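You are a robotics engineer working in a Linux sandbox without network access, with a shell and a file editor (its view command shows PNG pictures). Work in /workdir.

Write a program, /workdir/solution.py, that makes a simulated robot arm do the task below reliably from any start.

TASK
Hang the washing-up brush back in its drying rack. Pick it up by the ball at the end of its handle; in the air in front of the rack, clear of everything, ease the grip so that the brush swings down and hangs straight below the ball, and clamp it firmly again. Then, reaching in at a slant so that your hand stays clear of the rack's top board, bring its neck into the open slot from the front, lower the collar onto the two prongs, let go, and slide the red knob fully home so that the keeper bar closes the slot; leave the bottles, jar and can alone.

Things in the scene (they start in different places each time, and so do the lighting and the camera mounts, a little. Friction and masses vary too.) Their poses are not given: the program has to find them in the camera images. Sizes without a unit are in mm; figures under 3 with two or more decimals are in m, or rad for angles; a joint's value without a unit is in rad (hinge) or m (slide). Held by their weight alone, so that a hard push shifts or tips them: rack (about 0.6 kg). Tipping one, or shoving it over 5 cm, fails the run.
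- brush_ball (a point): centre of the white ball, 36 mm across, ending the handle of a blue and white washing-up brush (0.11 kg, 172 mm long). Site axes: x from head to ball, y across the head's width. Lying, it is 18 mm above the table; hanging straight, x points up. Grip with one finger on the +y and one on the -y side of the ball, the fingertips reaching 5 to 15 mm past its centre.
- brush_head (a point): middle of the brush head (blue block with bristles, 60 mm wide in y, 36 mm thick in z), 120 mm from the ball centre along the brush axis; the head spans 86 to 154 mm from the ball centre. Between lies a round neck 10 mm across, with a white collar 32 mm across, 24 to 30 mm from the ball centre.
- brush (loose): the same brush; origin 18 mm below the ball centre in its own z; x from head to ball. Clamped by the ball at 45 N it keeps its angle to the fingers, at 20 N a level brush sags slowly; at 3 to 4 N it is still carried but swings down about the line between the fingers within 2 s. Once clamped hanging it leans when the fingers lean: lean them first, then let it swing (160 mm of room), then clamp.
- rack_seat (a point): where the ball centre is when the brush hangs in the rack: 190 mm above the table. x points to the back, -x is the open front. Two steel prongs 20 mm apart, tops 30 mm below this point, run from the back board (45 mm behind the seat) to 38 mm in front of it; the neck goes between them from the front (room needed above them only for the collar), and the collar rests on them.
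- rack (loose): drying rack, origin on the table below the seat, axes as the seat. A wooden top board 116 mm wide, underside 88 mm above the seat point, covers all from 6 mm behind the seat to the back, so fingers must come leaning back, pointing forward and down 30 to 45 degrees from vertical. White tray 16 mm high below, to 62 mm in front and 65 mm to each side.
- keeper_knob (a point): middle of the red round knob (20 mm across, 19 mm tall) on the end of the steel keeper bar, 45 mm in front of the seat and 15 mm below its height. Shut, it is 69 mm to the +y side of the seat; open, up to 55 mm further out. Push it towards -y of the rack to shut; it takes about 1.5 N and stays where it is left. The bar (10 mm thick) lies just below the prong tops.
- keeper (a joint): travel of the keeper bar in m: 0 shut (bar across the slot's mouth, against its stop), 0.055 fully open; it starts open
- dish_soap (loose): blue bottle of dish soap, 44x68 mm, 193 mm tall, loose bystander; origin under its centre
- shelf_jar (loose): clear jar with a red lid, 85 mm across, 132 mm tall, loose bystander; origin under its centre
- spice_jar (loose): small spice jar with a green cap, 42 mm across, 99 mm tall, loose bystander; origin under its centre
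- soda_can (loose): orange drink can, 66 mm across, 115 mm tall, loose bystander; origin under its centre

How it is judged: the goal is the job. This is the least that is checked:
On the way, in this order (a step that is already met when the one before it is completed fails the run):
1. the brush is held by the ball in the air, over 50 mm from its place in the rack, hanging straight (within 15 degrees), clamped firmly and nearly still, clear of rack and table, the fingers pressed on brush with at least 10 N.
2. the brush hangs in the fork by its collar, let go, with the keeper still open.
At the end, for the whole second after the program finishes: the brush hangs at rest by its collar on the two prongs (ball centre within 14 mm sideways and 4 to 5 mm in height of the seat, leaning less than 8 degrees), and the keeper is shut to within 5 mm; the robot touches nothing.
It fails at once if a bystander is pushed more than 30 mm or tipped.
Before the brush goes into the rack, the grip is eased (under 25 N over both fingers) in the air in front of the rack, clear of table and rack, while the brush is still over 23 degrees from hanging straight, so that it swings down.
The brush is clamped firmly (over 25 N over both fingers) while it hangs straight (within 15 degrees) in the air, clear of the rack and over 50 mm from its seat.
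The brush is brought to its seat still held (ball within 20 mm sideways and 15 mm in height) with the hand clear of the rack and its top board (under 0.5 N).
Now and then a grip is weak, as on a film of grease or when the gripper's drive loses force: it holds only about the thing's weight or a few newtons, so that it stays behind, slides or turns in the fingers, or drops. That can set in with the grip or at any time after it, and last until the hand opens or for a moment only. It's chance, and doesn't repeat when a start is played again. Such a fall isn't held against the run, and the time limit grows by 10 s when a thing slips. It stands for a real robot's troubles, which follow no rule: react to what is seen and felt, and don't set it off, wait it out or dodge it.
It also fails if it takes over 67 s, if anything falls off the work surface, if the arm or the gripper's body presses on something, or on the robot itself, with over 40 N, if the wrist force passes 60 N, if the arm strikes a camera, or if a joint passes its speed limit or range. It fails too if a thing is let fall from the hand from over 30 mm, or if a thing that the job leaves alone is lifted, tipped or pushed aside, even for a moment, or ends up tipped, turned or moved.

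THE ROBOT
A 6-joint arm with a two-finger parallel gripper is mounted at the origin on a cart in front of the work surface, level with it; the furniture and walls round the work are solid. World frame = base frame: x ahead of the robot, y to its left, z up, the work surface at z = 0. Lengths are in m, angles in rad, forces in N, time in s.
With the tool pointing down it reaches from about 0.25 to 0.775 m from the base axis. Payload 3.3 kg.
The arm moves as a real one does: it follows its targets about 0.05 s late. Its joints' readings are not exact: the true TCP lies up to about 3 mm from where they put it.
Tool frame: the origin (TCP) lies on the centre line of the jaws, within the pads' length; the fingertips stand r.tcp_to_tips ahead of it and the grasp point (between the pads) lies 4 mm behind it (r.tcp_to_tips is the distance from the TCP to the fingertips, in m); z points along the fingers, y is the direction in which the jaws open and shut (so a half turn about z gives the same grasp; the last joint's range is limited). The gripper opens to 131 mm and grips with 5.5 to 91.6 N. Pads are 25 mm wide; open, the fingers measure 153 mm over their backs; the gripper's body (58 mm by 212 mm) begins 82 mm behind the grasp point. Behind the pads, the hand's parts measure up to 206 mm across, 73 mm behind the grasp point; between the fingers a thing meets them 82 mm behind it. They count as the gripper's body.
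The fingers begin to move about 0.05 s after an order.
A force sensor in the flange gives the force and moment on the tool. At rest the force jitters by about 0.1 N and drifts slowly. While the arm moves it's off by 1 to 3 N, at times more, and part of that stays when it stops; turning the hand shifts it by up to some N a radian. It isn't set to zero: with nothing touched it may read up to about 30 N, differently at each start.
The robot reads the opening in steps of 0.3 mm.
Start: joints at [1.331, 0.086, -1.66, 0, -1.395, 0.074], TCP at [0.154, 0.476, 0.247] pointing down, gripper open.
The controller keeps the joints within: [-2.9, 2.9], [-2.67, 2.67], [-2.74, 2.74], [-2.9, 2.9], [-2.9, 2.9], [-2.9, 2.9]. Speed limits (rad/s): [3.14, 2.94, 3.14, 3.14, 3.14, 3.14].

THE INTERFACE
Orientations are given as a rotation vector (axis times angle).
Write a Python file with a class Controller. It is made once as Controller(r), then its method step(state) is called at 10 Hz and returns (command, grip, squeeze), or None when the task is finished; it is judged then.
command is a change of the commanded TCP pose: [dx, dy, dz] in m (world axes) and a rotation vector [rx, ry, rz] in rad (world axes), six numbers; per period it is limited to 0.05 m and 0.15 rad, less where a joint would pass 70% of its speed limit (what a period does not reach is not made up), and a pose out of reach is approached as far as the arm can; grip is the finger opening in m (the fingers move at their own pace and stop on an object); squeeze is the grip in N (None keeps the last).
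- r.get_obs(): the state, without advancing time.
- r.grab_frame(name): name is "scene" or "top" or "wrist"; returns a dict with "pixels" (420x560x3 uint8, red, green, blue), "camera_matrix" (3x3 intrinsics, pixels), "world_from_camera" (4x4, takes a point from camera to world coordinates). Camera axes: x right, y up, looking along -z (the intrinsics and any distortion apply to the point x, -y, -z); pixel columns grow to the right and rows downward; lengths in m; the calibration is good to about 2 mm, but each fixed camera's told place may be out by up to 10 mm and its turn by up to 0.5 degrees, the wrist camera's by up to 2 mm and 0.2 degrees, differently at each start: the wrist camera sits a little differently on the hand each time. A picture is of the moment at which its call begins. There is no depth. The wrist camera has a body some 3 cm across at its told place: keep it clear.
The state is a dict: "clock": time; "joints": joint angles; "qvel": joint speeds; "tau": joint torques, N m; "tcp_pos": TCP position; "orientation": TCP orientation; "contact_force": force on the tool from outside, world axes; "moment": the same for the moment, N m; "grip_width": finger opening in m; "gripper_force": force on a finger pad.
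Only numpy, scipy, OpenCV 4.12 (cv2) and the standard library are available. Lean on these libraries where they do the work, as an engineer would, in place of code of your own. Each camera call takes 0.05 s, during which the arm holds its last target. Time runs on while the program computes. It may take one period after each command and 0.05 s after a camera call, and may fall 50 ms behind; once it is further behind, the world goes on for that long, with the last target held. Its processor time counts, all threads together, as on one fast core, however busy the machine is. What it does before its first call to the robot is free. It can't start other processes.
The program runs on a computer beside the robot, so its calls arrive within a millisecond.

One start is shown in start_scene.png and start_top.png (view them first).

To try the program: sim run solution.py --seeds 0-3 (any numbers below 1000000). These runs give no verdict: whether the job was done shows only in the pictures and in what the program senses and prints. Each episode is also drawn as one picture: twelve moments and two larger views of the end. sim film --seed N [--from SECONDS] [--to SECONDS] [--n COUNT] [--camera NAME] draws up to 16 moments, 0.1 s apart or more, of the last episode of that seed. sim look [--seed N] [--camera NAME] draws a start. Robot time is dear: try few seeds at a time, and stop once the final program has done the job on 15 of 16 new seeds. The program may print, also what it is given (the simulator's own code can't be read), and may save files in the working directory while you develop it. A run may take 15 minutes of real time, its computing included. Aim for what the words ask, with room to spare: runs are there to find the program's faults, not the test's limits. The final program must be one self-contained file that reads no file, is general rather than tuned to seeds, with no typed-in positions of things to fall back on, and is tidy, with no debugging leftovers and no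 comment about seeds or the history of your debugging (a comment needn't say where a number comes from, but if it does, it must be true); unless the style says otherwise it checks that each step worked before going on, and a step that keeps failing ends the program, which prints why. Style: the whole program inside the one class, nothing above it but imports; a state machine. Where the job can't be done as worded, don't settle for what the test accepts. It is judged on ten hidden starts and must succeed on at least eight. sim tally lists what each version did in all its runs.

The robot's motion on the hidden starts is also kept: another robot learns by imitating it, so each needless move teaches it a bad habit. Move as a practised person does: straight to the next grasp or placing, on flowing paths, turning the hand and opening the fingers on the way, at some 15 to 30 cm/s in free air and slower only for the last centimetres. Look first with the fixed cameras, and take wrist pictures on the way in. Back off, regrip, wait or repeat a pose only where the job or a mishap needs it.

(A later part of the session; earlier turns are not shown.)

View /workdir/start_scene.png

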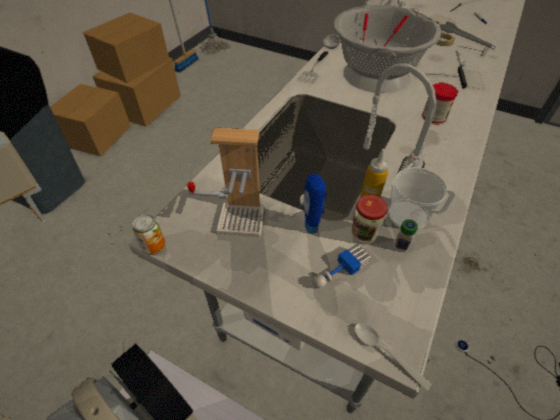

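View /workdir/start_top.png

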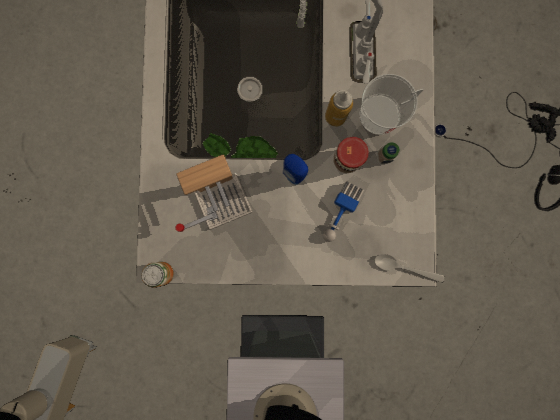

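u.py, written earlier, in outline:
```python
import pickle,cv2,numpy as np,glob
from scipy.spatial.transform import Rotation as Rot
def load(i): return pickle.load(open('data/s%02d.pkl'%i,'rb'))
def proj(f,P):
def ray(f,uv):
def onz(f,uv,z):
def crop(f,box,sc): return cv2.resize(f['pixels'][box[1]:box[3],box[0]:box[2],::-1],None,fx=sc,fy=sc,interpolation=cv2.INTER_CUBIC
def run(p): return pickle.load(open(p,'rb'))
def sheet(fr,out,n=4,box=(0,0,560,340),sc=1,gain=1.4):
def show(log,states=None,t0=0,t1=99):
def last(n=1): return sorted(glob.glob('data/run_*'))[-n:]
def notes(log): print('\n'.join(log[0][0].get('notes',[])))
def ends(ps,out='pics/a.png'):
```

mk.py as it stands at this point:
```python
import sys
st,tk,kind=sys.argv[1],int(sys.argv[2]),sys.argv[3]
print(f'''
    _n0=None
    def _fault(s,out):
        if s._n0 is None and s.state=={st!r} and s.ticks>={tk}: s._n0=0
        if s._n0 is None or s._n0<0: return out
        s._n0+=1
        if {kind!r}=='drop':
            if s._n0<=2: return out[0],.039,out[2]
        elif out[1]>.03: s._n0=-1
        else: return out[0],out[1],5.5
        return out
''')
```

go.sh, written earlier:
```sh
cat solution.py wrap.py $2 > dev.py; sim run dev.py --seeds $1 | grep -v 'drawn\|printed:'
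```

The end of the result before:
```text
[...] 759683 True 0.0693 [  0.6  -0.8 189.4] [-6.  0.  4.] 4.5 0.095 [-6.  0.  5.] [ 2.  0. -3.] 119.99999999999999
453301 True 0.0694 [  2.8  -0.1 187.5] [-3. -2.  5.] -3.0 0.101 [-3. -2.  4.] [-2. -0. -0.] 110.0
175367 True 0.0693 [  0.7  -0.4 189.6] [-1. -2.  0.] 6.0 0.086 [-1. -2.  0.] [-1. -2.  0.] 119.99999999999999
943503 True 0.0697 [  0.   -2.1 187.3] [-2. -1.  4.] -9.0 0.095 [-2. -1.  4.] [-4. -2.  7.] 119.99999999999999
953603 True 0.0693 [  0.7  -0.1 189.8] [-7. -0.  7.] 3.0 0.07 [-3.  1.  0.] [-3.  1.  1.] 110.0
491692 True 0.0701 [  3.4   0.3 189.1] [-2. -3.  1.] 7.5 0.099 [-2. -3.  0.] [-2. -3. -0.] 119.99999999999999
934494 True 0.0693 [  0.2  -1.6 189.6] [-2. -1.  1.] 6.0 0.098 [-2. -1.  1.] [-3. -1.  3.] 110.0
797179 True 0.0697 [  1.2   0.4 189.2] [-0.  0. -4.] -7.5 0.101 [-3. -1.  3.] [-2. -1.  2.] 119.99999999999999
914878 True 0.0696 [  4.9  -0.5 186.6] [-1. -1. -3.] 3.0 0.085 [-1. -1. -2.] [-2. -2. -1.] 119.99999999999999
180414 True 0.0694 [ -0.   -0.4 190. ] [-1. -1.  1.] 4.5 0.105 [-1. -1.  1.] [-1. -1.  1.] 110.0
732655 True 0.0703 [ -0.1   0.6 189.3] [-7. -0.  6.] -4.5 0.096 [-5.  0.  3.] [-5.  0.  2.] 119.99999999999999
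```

```bash
cd /workdir; sh go.sh 13-14; python3 -c "
from u import *
summ(last(2))
log,fr=run(last()[0]);show(log,('lower','release','slide','unpinch'))"; f(){ python3 mk.py $2 $3 $4 > f.txt; echo "== $*"; sh go.sh $1 f.txt; }
f 12 insert 3 drop; f 21 insert 14 drop; f 22 carry 4 weak
```

```text
seed 13: ran (17.55 s)
  peaks (forces smoothed over 0.04 s; joint_speed as a share of its limit): {'wrist_N': 10.86, 'joint_speed': 0.27}
    The brush hangs in the rack and the keeper is shut.
    data/run_7768588767.pkl look@0.0 reach@0.1 close@4.0 carry@4.3 swing@6.3 clamp@8.1 insert@8.4 lower@10.8 release@11.2 check_seat@11.6 to_knob@11.7 pinch@13.4 slide@13.7 unpinch@15.1 withdraw@15.4 check_keeper@16.1 maxcpu 0.116
seed 14: ran (17.6 s)
  peaks (forces smoothed over 0.04 s; joint_speed as a share of its limit): {'wrist_N': 9.55, 'joint_speed': 0.35}
    The brush hangs in the rack and the keeper is shut.
    data/run_7766559017.pkl look@0.0 reach@0.1 close@4.0 carry@4.3 swing@6.2 clamp@7.8 insert@8.1 lower@10.4 release@11.2 check_seat@11.5 to_knob@11.7 pinch@13.3 slide@13.7 unpinch@15.1 withdraw@15.5 check_keeper@16.1 maxcpu 0.104
2 run
data/run_7766559017.pkl
   ang ['120', '-9']
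   held ['[ 2.  0. -3.]', '[-1.8 -0.3  1.5]', '[ 2.  0. -3.]', '[-1.8 -0.3  1.5]']
   11.50 check_seat rack False [622.3 140.2   3.9 568.8]
   11.50 check_seat ball True [ -1.4   0.2 187.5]
   16.10 check_keeper rack True [622.6 140.6   3.9 573.8]
   16.10 check_keeper knob True [69.5 -2.2]
   16.10 check_keeper ball True [ -2.4   0.4 189.6]
   press [ 0. -2. -3.  5.  9.  9.  6.  7.  5.  7.  9.  6.  8.  8.]
   q5max -0.53 vmax 1.11 in carry
data/run_7768588767.pkl
   ang ['110', '2']
   held ['[ 2.  0. -3.]', '[-6.1  0.4  4. ]', '[ 2.  0. -3.]', '[-6.1  0.4  4. ]']
   11.55 check_seat rack True [623.8 194.7   4.5 390.5]
   11.55 check_seat ball True [  1.5  -0.  189.8]
   16.05 check_keeper rack True [625.1 194.6   4.5 387.8]
   16.05 check_keeper knob True [69.7 -0.8]
   16.05 check_keeper ball True [  0.6   0.2 189.7]
   press [ 0. -2. -3.  6.  9.  9.  9. 11.  9.  9.  8.  7.  7.]
   q5max -0.47 vmax 0.85 in reach
10.75 lower   [628.1 197.1 201.3] [-2.6 23.2  4. ] [ 0.021  0.99  -0.546] w 34.5 f 55.0 q 55.0 cpu 0.000
10.85 lower   [628.3 197.2 201.1] [-2.  23.9  4.3] [ 0.037  0.943 -0.559] w 34.5 f 55.0 q 55.0 cpu 0.000
10.95 lower   [627.7 196.9 199.1] [-2.2 24.2  5.1] [ 0.027  0.998 -0.552] w 34.5 f 55.0 q 55.0 cpu 0.000
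11.05 lower   [627.1 196.7 196.8] [-3.6 23.9  4.1] [ 0.019  1.024 -0.559] w 34.5 f 55.0 q 55.0 cpu 0.000
11.15 lower   [627.7 196.8 196.3] [-4.2 23.6  9.7] [ 0.231  0.534 -0.537] w 34.5 f 55.0 q 55.0 cpu 0.000
11.25 release [628.  196.9 196.3] [-5.  23.3 11.9] [ 0.299  0.382 -0.53 ] w 34.5 f 55.0 q 55.0 cpu 0.000
11.35 release [628.  196.9 196.2] [-3.1 23.3  6.4] [ 0.087  0.83  -0.547] w 39.6 f 0.0 q 55.0 cpu 0.000
11.45 release [627.8 196.9 196. ] [-3.2 23.4  5.8] [ 0.094  0.842 -0.556] w 54.9 f 0.0 q 55.0 cpu 0.000
13.70 slide   [542.5 278.3 189.1] [-3.  23.6  5.4] [ 0.115  0.963 -0.48 ] w 19.5 f 5.5 q 5.5 cpu 0.000
13.80 slide   [542.7 278.5 189.2] [-3.  23.3  3.2] [-0.039  1.178 -0.528] w 19.5 f 5.5 q 5.5 cpu 0.001
13.90 slide   [543.3 278.8 189.7] [-2.3 23.1  2.5] [-0.123  1.14  -0.613] w 19.5 f 5.5 q 5.5 cpu 0.000
14.00 slide   [543.2 278.8 188.9] [-3.7 23.3 11.5] [ 0.354  0.339 -0.497] w 19.5 f 5.5 q 5.5 cpu 0.000
14.10 slide   [543.8 278.3 188.8] [-6.6 23.5 14.7] [ 0.622  0.319 -0.366] w 19.5 f 5.5 q 5.5 cpu 0.000
14.20 slide   [545.3 274.9 188.4] [-4.9 25.1 14.5] [ 0.74   0.026 -0.351] w 19.5 f 5.5 q 5.5 cpu 0.001
14.30 slide   [547.5 269.4 188.1] [-4.3 24.5 14.9] [ 0.84  -0.23  -0.325] w 19.5 f 5.5 q 5.5 cpu 0.000
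14.40 slide   [550.  262.5 187.8] [-1.6 25.9 16.5] [ 0.976 -0.492 -0.354] w 19.5 f 5.5 q 5.5 cpu 0.071
14.55 slide   [552.3 256.2 187.3] [-2.3 25.3 14.5] [ 0.841 -0.269 -0.344] w 19.5 f 5.5 q 5.5 cpu 0.000
14.65 slide   [554.1 252.2 187.2] [-5.8 23.3 14.9] [ 0.627  0.249 -0.354] w 19.5 f 5.5 q 5.5 cpu 0.000
14.75 slide   [555.7 248.7 187.3] [-6.5 23.4 13.9] [ 0.513  0.483 -0.359] w 19.5 f 5.5 q 5.5 cpu 0.000
14.85 slide   [557.  246.1 187.4] [-6.1 23.7 12.4] [ 0.491  0.554 -0.373] w 19.5 f 5.5 q 5.5 cpu 0.000
14.95 slide   [557.8 244.  187.3] [-6.4 24.1 12.9] [ 0.469  0.565 -0.391] w 19.5 f 5.5 q 5.5 cpu 0.001
15.05 unpinch [558.4 243.1 187.4] [-5.2 25.  11.1] [ 0.637  0.586 -0.287] w 19.5 f 5.5 q 5.5 cpu 0.000
15.15 unpinch [558.4 243.  187.4] [-5.4 25.3 10.9] [ 0.642  0.571 -0.294] w 19.5 f 5.5 q 5.5 cpu 0.000
15.25 unpinch [558.3 242.9 187.3] [-2.6 24.7  7.2] [ 0.137  0.78  -0.549] w 24.6 f 0.0 q 5.5 cpu 0.000
15.35 unpinch [557.7 242.6 186.7] [-3.4 23.5  6.1] [ 0.098  0.866 -0.538] w 39.1 f 0.0 q 5.5 cpu 0.000
== 12 insert 3 drop
seed 12: ran (33.25 s)
  peaks (forces smoothed over 0.04 s; joint_speed as a share of its limit): {'wrist_N': 12.27, 'joint_speed': 0.3}
    9.3 s: the brush slipped out of the fingers
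    10.1 s: the ball lies too near the rack
    The brush hangs in the rack and the keeper is shut.
    WEAK 8.9/insert/0.0 9.1/insert/0.0 9.2/insert/0.0 9.3/insert/0.0 4
    data/run_7830052838.pkl look@0.0 reach@0.1 close@3.9 carry@4.2 swing@6.2 clamp@8.3 insert@8.7 lost@9.4 look@10.1 reach_head@10.2 take_head@12.1 pull_out@12.4 drop_head@14.6 stand_clear@14.9 look@16.6 reach@16.8 close@19.2 carry@19.6 swing@21.6 clamp@23.8 insert@24.1 lower@26.4 release@26.9 check_seat@27.2 to_knob@27.4 pinch@29.1 slide@29.4 unpinch@30.8 withdraw@31.1 check_keeper@31.8 maxcpu 0.258
1 run
== 21 insert 14 drop
seed 21: ran (14.55 s)
  peaks (forces smoothed over 0.04 s; joint_speed as a share of its limit): {'wrist_N': 3.71, 'joint_speed': 0.28}
    10.2 s: the brush slipped out of the fingers
    11.3 s: the brush is not on the prongs
    Stopped: the brush lies where the hand cannot reach it safely
    WEAK 9.9/insert/0.0 10.0/insert/0.0 10.1/insert/0.0 10.2/insert/2.8 4
    data/run_7863127239.pkl look@0.0 reach@0.1 close@4.0 carry@4.5 swing@6.5 clamp@8.1 insert@8.4 lost@10.3 check_seat@11.0 stand_clear@11.4 look@13.1 maxcpu 0.221
1 run
== 22 carry 4 weak
seed 22: ran (26.2 s)
  peaks (forces smoothed over 0.04 s; joint_speed as a share of its limit): {'wrist_N': 11.24, 'joint_speed': 0.51}
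    6.7 s: the brush turned in a weak grip
    The brush hangs in the rack and the keeper is shut.
    WEAK 5.0/carry/5.5 5.0/carry/5.5 5.2/carry/5.5 5.2/carry/5.5 5.3/carry/5.5 5.5/carry/5.5 18
    data/run_7930134123.pkl look@0.0 reach@0.1 close@4.2 carry@4.5 swing@6.7 carry_back@6.8 set_down@8.5 lost@10.2 look@10.8 reach@11.0 close@12.0 carry@12.4 swing@14.0 clamp@15.6 straighten@15.9 clamp@16.4 insert@16.7 lower@19.0 release@19.8 check_seat@20.1 to_knob@20.2 pinch@21.9 slide@22.2 unpinch@23.7 withdraw@24.1 check_keeper@24.7 maxcpu 0.257
1 run
```

```bash
cd /workdir; python3 - <<'E'
from u import *
log,fr=run('data/run_7863127239.pkl');notes(log);show(log,None,9.7,11.2);sheet(fr[-6:],'pics/a.png',3,(0,0,560,420),1.2)
log,fr=run('data/run_7930134123.pkl');notes(log)
E
```

View /workdir/pics/a.png

```text
2.75 reach brush flat wrist [ 512.3 -128.4   21.2  461.4]
3.10 reach brush flat wrist [ 511.7 -128.4   22.   460.8]
6.45 swing ang 110 [ 2.  0. -3.]
8.25 clamp ang -2 [-1.  -0.2 -1.1]
8.90 insert rack True [620.3 168.4   4.9 337.3]
8.90 insert knob True [ 115.7 -119.2]
9.35 insert rack True [620.9 168.5   4.6 337.2]
9.35 insert knob True [ 116.1 -118. ]
11.00 check_seat rack True [620.3 168.3   4.3 341.4]
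11.00 check_seat ball False []
11.15 check_seat rack True [620.3 168.3   4.3 340.5]
11.15 check_seat ball False []
11.30 check_seat rack True [620.3 168.3   4.3 341.2]
11.30 check_seat ball False []
9.70 insert  [564.1 146.9 208.6] [-3.   6.2 -1.6] [-0.302  0.849 -0.192] w 34.5 f 55.0 q 55.0 cpu 0.000
9.80 insert  [578.6 151.9 208.3] [-5.9  6.1 -1.3] [-0.31  0.88 -0.18] w 34.5 f 55.0 q 55.0 cpu 0.000
9.90 insert  [591.2 156.4 208. ] [-3.6  5.3 -0.8] [-0.229  0.772 -0.191] w 37.1 f 0.0 q 55.0 cpu 0.001
10.00 insert  [600.8 159.9 207.9] [-4.2  4.8 -0.3] [-0.235  0.754 -0.184] w 38.8 f 0.0 q 55.0 cpu 0.000
10.10 insert  [608.  162.8 207.5] [-4.5  5.2  1.2] [-0.25   0.761 -0.172] w 34.0 f 0.0 q 55.0 cpu 0.000
10.20 insert  [613.8 165.1 207. ] [-4.1  4.   3.4] [-0.116  0.291 -0.201] w 15.6 f 2.8 q 55.0 cpu 0.000
10.30 lost    [616.6 166.3 206.3] [-3.5  5.9 -0.7] [-0.246  0.707 -0.192] w 10.8 f 0.0 q 55.0 cpu 0.000
10.40 lost    [616.6 166.5 206.2] [-4.6  5.4  0.3] [-0.237  0.737 -0.2  ] w 15.3 f 0.0 q 55.0 cpu 0.000
10.50 lost    [616.5 166.5 206.2] [-4.7  4.9 -0.3] [-0.246  0.743 -0.176] w 35.7 f 0.0 q 55.0 cpu 0.000
10.60 lost    [616.5 166.5 206.2] [-4.5  4.8 -0.4] [-0.267  0.737 -0.165] w 58.0 f 0.0 q 55.0 cpu 0.000
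10.70 lost    [616.5 166.5 206.2] [-4.4  4.9  0.1] [-0.259  0.75  -0.171] w 65.1 f 0.0 q 55.0 cpu 0.000
10.80 lost    [616.5 166.5 206.1] [-4.7  5.   0. ] [-0.249  0.741 -0.166] w 65.9 f 0.0 q 55.0 cpu 0.001
10.90 lost    [616.6 166.6 206.4] [-4.6  4.8 -0.3] [-0.264  0.762 -0.162] w 65.9 f 0.0 q 55.0 cpu 0.000
11.00 check_seat [616.6 166.6 206.8] [-5.6  5.   0.5] [-0.242  0.756 -0.171] w 65.9 f 0.0 q 55.0 cpu 0.061
11.15 check_seat [616.2 166.4 206.6] [-5.1  5.2 -0. ] [-0.248  0.778 -0.178] w 65.9 f 0.0 q 55.0 cpu 0.079
2.85 reach brush flat wrist [ 511.9  -76.6   19.6 -445. ]
3.30 reach brush flat wrist [ 511.3  -76.6   20.6 -445.8]
6.65 swing ang 6 [ 2.  0. -3.]
14.00 swing ang 40 [ 2.  0. -3.]
15.80 clamp ang 10 [ 1.5 -0.7  6.2]
16.55 clamp ang 6 [ 1.6 -0.6  6.1]
17.20 insert rack True [600.7 124.    1.8 504.1]
17.20 insert knob True [ 113.7 -114.3]
17.65 insert rack True [600.6 124.    1.6 504. ]
17.65 insert knob True [ 114.  -113.3]
20.10 check_seat rack False [600.6 124.    1.6 504. ]
20.10 check_seat ball True [  1.8   1.1 188.6]
22.95 slide rack True [600.7 123.8   1.6 504.6]
24.70 check_keeper rack True [600.8 123.8   1.6 506.6]
24.70 check_keeper knob True [71.3 -2.2]
24.70 check_keeper ball True [  2.    0.8 189.8]
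```

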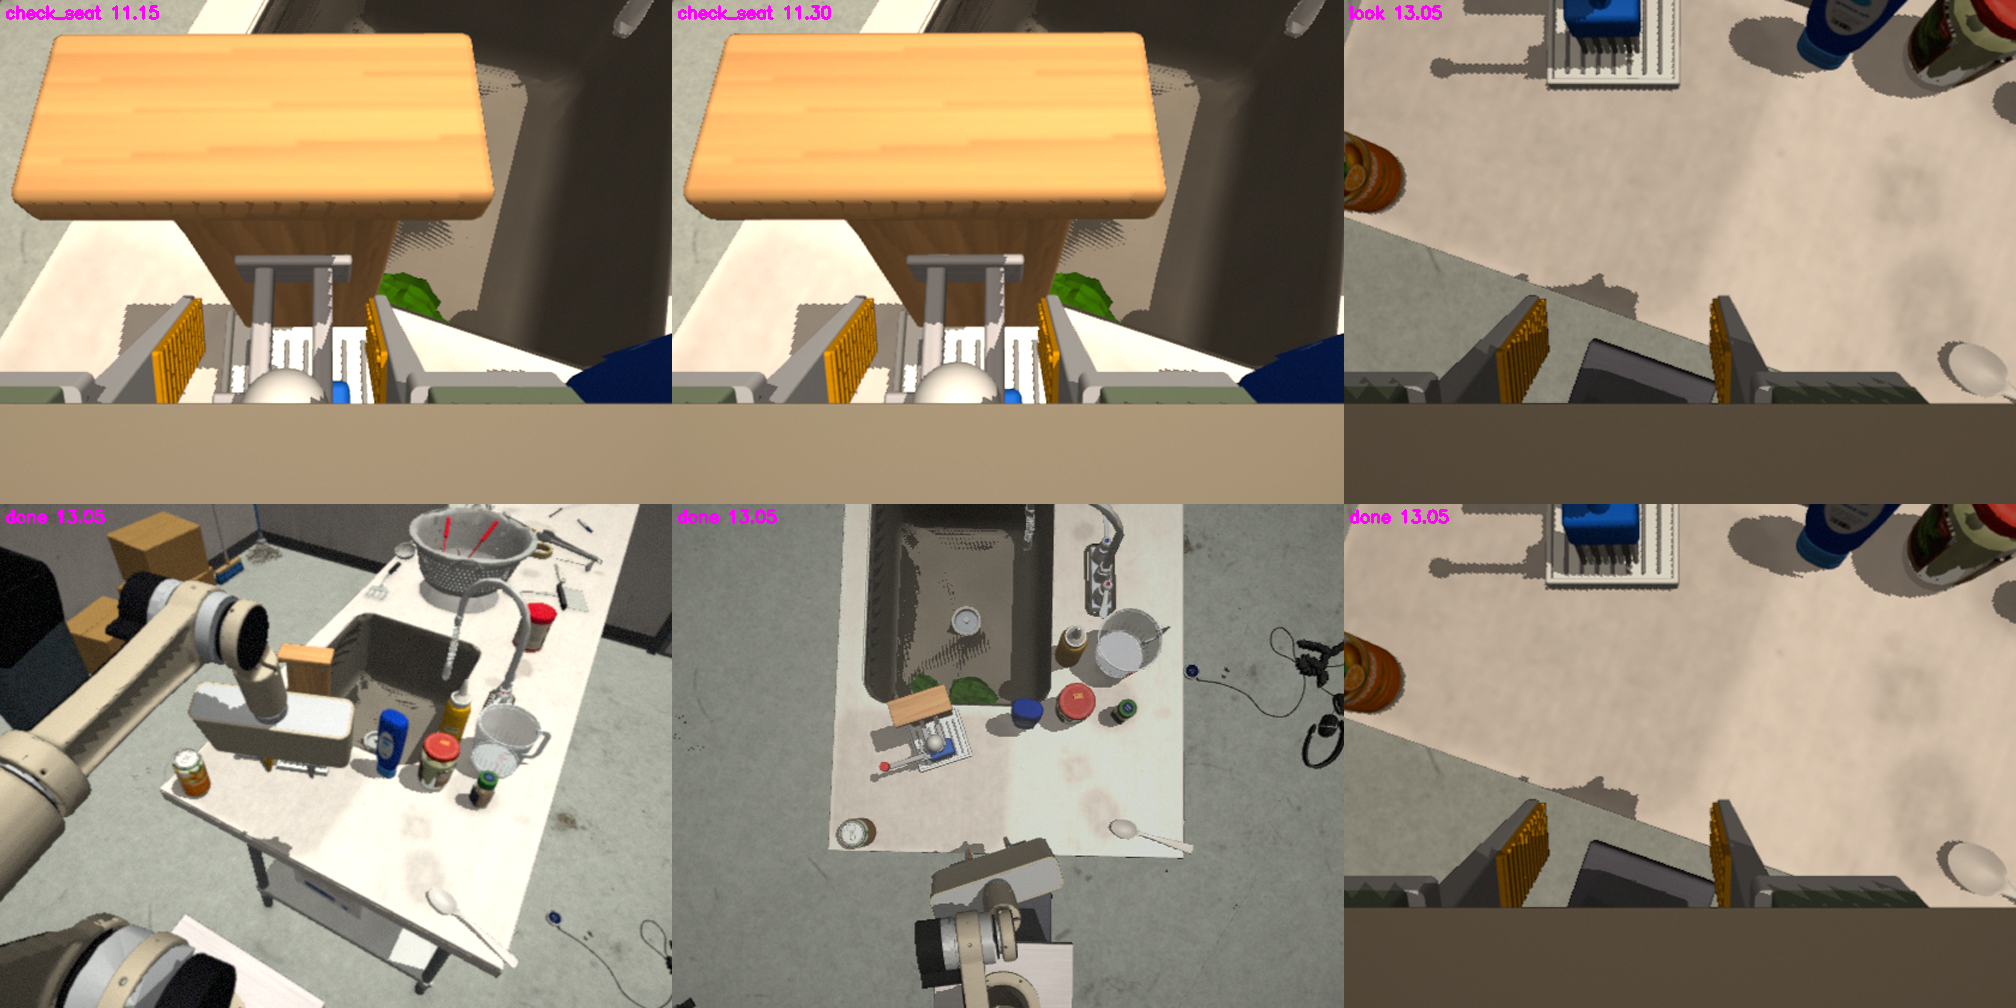

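```bash
cd /workdir; python3 - <<'E'
from u import *
log,fr=run('data/run_7930134123.pkl');show(log,None,9.6,12.4);show(log,('lower','slide','unpinch'));sheet([f for f in fr if f['state'] in('look','set_down','swing','clamp') and f['st']['clock']>9][-9:]+[fr[-1]],'pics/a.png',5,(120,100,420,360),1.3)
print([(l[2][:3]*1000).round(1) for l in log if l[1]=='unpinch'])
E
```

View /workdir/pics/a.png

```text
9.65 set_down [539.  -89.3 168. ] [ -4.7  -9.8 -19.2] [-0.827  0.237  0.097] w 35.4 f 5.5 q 5.5 cpu 0.000
9.75 set_down [539.  -89.3 164. ] [ -5.6 -10.1 -18.7] [-0.833  0.236  0.086] w 35.4 f 5.5 q 5.5 cpu 0.000
9.85 set_down [538.9 -89.3 160.2] [ -5.2  -9.6 -18.7] [-0.851  0.238  0.083] w 35.4 f 5.5 q 5.5 cpu 0.001
9.95 set_down [538.7 -89.3 157.6] [ -4.2  -9.7 -19.4] [-0.817  0.224  0.058] w 35.4 f 5.5 q 5.5 cpu 0.000
10.05 set_down [539.  -89.3 156.6] [ -4.  -10.2 -15.6] [-0.825  0.18   0.054] w 35.4 f 5.5 q 5.5 cpu 0.000
10.15 lost    [539.4 -89.3 156.5] [ -4.  -10.1 -15.8] [-0.824  0.204  0.074] w 35.4 f 5.5 q 55.0 cpu 0.000
10.25 lost    [539.3 -89.3 156.4] [ -4.   -9.1 -18.1] [-0.843  0.263  0.06 ] w 39.6 f 0.0 q 55.0 cpu 0.000
10.35 lost    [539.1 -89.3 156.2] [ -4.3 -10.1 -18. ] [-0.859  0.226  0.063] w 59.1 f 0.0 q 55.0 cpu 0.000
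10.45 lost    [539.  -89.3 156.2] [ -4.   -9.9 -18. ] [-0.855  0.231  0.058] w 65.1 f 0.0 q 55.0 cpu 0.000
10.55 lost    [539.  -89.3 156.1] [ -4.  -10.2 -18.1] [-0.868  0.228  0.043] w 65.9 f 0.0 q 55.0 cpu 0.000
10.65 lost    [539.  -89.3 155.9] [ -3.7  -9.6 -18. ] [-0.86   0.221  0.068] w 65.9 f 0.0 q 55.0 cpu 0.000
10.75 lost    [538.9 -89.3 155.8] [ -3.9  -9.7 -18.2] [-0.864  0.236  0.065] w 65.9 f 0.0 q 55.0 cpu 0.000
10.85 look    [539.  -89.3 155.9] [ -3.6 -10.  -18.2] [-0.835  0.224  0.043] w 65.9 f 0.0 q 55.0 cpu 0.257
11.00 reach   [538.9 -89.3 155.9] [ -4.   -9.8 -18. ] [-0.857  0.226  0.058] w 65.9 f 0.0 q 55.0 cpu 0.001
11.10 reach   [538.7 -89.3 155.9] [ -3.3  -9.1 -17.7] [-0.83   0.135  0.066] w 65.9 f 0.0 q 55.0 cpu 0.000
11.20 reach   [534.3 -90.3 159.3] [ -4.1  -7.9 -20.4] [-0.856  0.258  0.062] w 65.9 f 0.0 q 55.0 cpu 0.000
11.30 reach   [530.6 -93.9 168.8] [ -4.2  -9.2 -17.8] [-0.8    0.164  0.088] w 65.9 f 0.0 q 55.0 cpu 0.000
11.40 reach   [525.3 -98.5 174.7] [ -3.9  -9.6 -17.2] [-0.823  0.134  0.088] w 65.9 f 0.0 q 55.0 cpu 0.001
11.50 reach   [ 520.7 -102.   176.2] [ -4.2  -9.5 -18.6] [-0.816  0.166  0.066] w 65.9 f 0.0 q 55.0 cpu 0.000
11.60 reach   [ 518.9 -104.1  174. ] [ -4.1  -9.  -18.1] [-0.811  0.093  0.078] w 65.9 f 0.0 q 55.0 cpu 0.000
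11.70 reach   [ 515.6 -104.4  167.9] [ -4.5 -10.5 -18.3] [-0.801  0.15   0.081] w 65.9 f 0.0 q 55.0 cpu 0.000
11.80 reach   [ 514.5 -104.4  162.1] [ -2.9 -10.4 -18.3] [-0.777  0.097  0.054] w 65.9 f 0.0 q 55.0 cpu 0.001
11.90 reach   [ 514.3 -104.5  158.4] [ -5.4 -10.4 -16.8] [-0.758  0.117  0.105] w 65.9 f 0.0 q 55.0 cpu 0.001
12.00 close   [ 514.3 -104.5  156.3] [ -5.7 -10.2 -18.4] [-0.808  0.158  0.147] w 65.9 f 0.0 q 55.0 cpu 0.000
12.10 close   [ 514.3 -104.5  155.8] [ -5.4 -10.6 -17.6] [-0.789  0.125  0.112] w 60.8 f 0.0 q 55.0 cpu 0.000
12.20 close   [ 514.4 -104.6  155.8] [ -5.5  -9.8 -17.8] [-0.782  0.124  0.104] w 40.8 f 0.0 q 55.0 cpu 0.000
12.30 close   [ 514.4 -104.6  155.7] [ -5.2 -10.1 -18.4] [-0.734  0.131  0.116] w 34.5 f 55.0 q 55.0 cpu 0.000
12.40 carry   [ 514.4 -104.6  155.8] [ -5.5  -9.7 -18. ] [-0.697  0.153  0.104] w 34.5 f 55.0 q 55.0 cpu 0.000
19.00 lower   [597.4 121.5 200.2] [ -4.1  -9.  -20. ] [-1.182  1.022  0.014] w 34.5 f 55.0 q 55.0 cpu 0.000
19.10 lower   [597.2 121.7 199.7] [ -3.7  -9.8 -20.1] [-1.185  0.991  0.018] w 34.5 f 55.0 q 55.0 cpu 0.000
19.20 lower   [596.5 121.8 197.6] [ -4.5  -8.5 -19.7] [-1.149  1.003  0.021] w 34.5 f 55.0 q 55.0 cpu 0.002
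19.30 lower   [595.9 121.8 195.4] [ -4.8  -9.1 -20.1] [-1.19   1.029  0.041] w 34.5 f 55.0 q 55.0 cpu 0.001
19.40 lower   [595.8 121.8 193.9] [ -4.6  -8.8 -20.1] [-1.158  1.003  0.04 ] w 34.5 f 55.0 q 55.0 cpu 0.000
19.50 lower   [595.7 121.9 192.6] [ -4.   -9.1 -20. ] [-1.183  1.015  0.036] w 34.5 f 55.0 q 55.0 cpu 0.000
19.60 lower   [595.6 121.9 191.4] [ -4.   -9.1 -19.6] [-1.179  1.002  0.003] w 34.5 f 55.0 q 55.0 cpu 0.000
19.70 lower   [595.9 122.1 190.5] [ -5.3  -8.6 -15.4] [-0.865  0.799  0.12 ] w 34.5 f 55.0 q 55.0 cpu 0.002
22.25 slide   [506.6 202.8 185. ] [ -3.3 -10.  -19.3] [-1.302  0.865 -0.111] w 19.8 f 5.5 q 5.5 cpu 0.002
22.35 slide   [506.7 203.  185. ] [ -3.9  -9.9 -21.7] [-1.354  1.182 -0.044] w 19.8 f 5.5 q 5.5 cpu 0.000
22.45 slide   [507.1 203.3 185.4] [ -3.5  -8.8 -22.7] [-1.407  1.208 -0.061] w 19.8 f 5.5 q 5.5 cpu 0.000
22.55 slide   [507.2 203.4 184.9] [ -6.1  -9.2 -10.9] [-0.657  0.594  0.141] w 19.8 f 5.5 q 5.5 cpu 0.001
22.65 slide   [507.3 203.7 184.7] [-6.1 -9.1 -9.2] [-0.559  0.365  0.097] w 19.8 f 5.5 q 5.5 cpu 0.000
22.75 slide   [508.3 201.5 184.7] [ -5.1  -7.6 -10. ] [-0.35   0.125  0.187] w 19.8 f 5.5 q 5.5 cpu 0.000
22.85 slide   [511.  196.4 184.9] [ -5.6  -9.  -13.2] [-0.605  0.622  0.203] w 19.8 f 5.5 q 5.5 cpu 0.001
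22.95 slide   [514.5 190.1 184.9] [ -4.9  -8.4 -13.6] [-0.667  0.722  0.167] w 19.8 f 5.5 q 5.5 cpu 0.060
23.10 slide   [518.2 183.3 184.8] [ -3.9  -7.2 -14. ] [-0.527  0.505  0.171] w 19.8 f 5.5 q 5.5 cpu 0.000
23.20 slide   [521.1 178.  184.8] [ -6.7  -8.2 -13. ] [-0.593  0.528  0.188] w 19.8 f 5.5 q 5.5 cpu 0.002
23.30 slide   [523.6 173.4 184.8] [ -5.1  -7.8 -10.6] [-0.581  0.506  0.147] w 19.8 f 5.5 q 5.5 cpu 0.000
23.40 slide   [525.4 170.1 184.8] [ -6.1  -8.7 -11.8] [-0.617  0.545  0.192] w 19.8 f 5.5 q 5.5 cpu 0.000
23.50 slide   [526.8 167.6 184.8] [ -6.8  -8.7 -11.6] [-0.616  0.563  0.184] w 19.8 f 5.5 q 5.5 cpu 0.000
23.60 slide   [527.9 165.6 184.9] [ -6.2  -7.9 -11.8] [-0.636  0.592  0.194] w 19.8 f 5.5 q 5.5 cpu 0.002
23.70 unpinch [528.4 164.6 184.8] [ -6.2  -9.3 -11.7] [-0.682  0.636  0.152] w 19.8 f 5.5 q 5.5 cpu 0.000
23.80 unpinch [528.5 164.5 184.8] [ -5.9  -9.4 -12.3] [-0.677  0.599  0.133] w 19.8 f 5.5 q 5.5 cpu 0.001
23.90 unpinch [528.2 164.5 184.5] [ -3.2  -9.4 -17.1] [-1.11   0.889 -0.008] w 24.6 f 0.0 q 5.5 cpu 0.000
24.00 unpinch [527.4 164.  183.5] [ -4.6 -10.3 -18.1] [-1.105  0.983  0.014] w 39.1 f 0.0 q 5.5 cpu 0.000
[array([528.9, 161.4, 183.8]), array([528.9, 161.4, 183.8]), array([528.9, 161.4, 183.8]), array([528.9, 161.4, 183.8])]
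```

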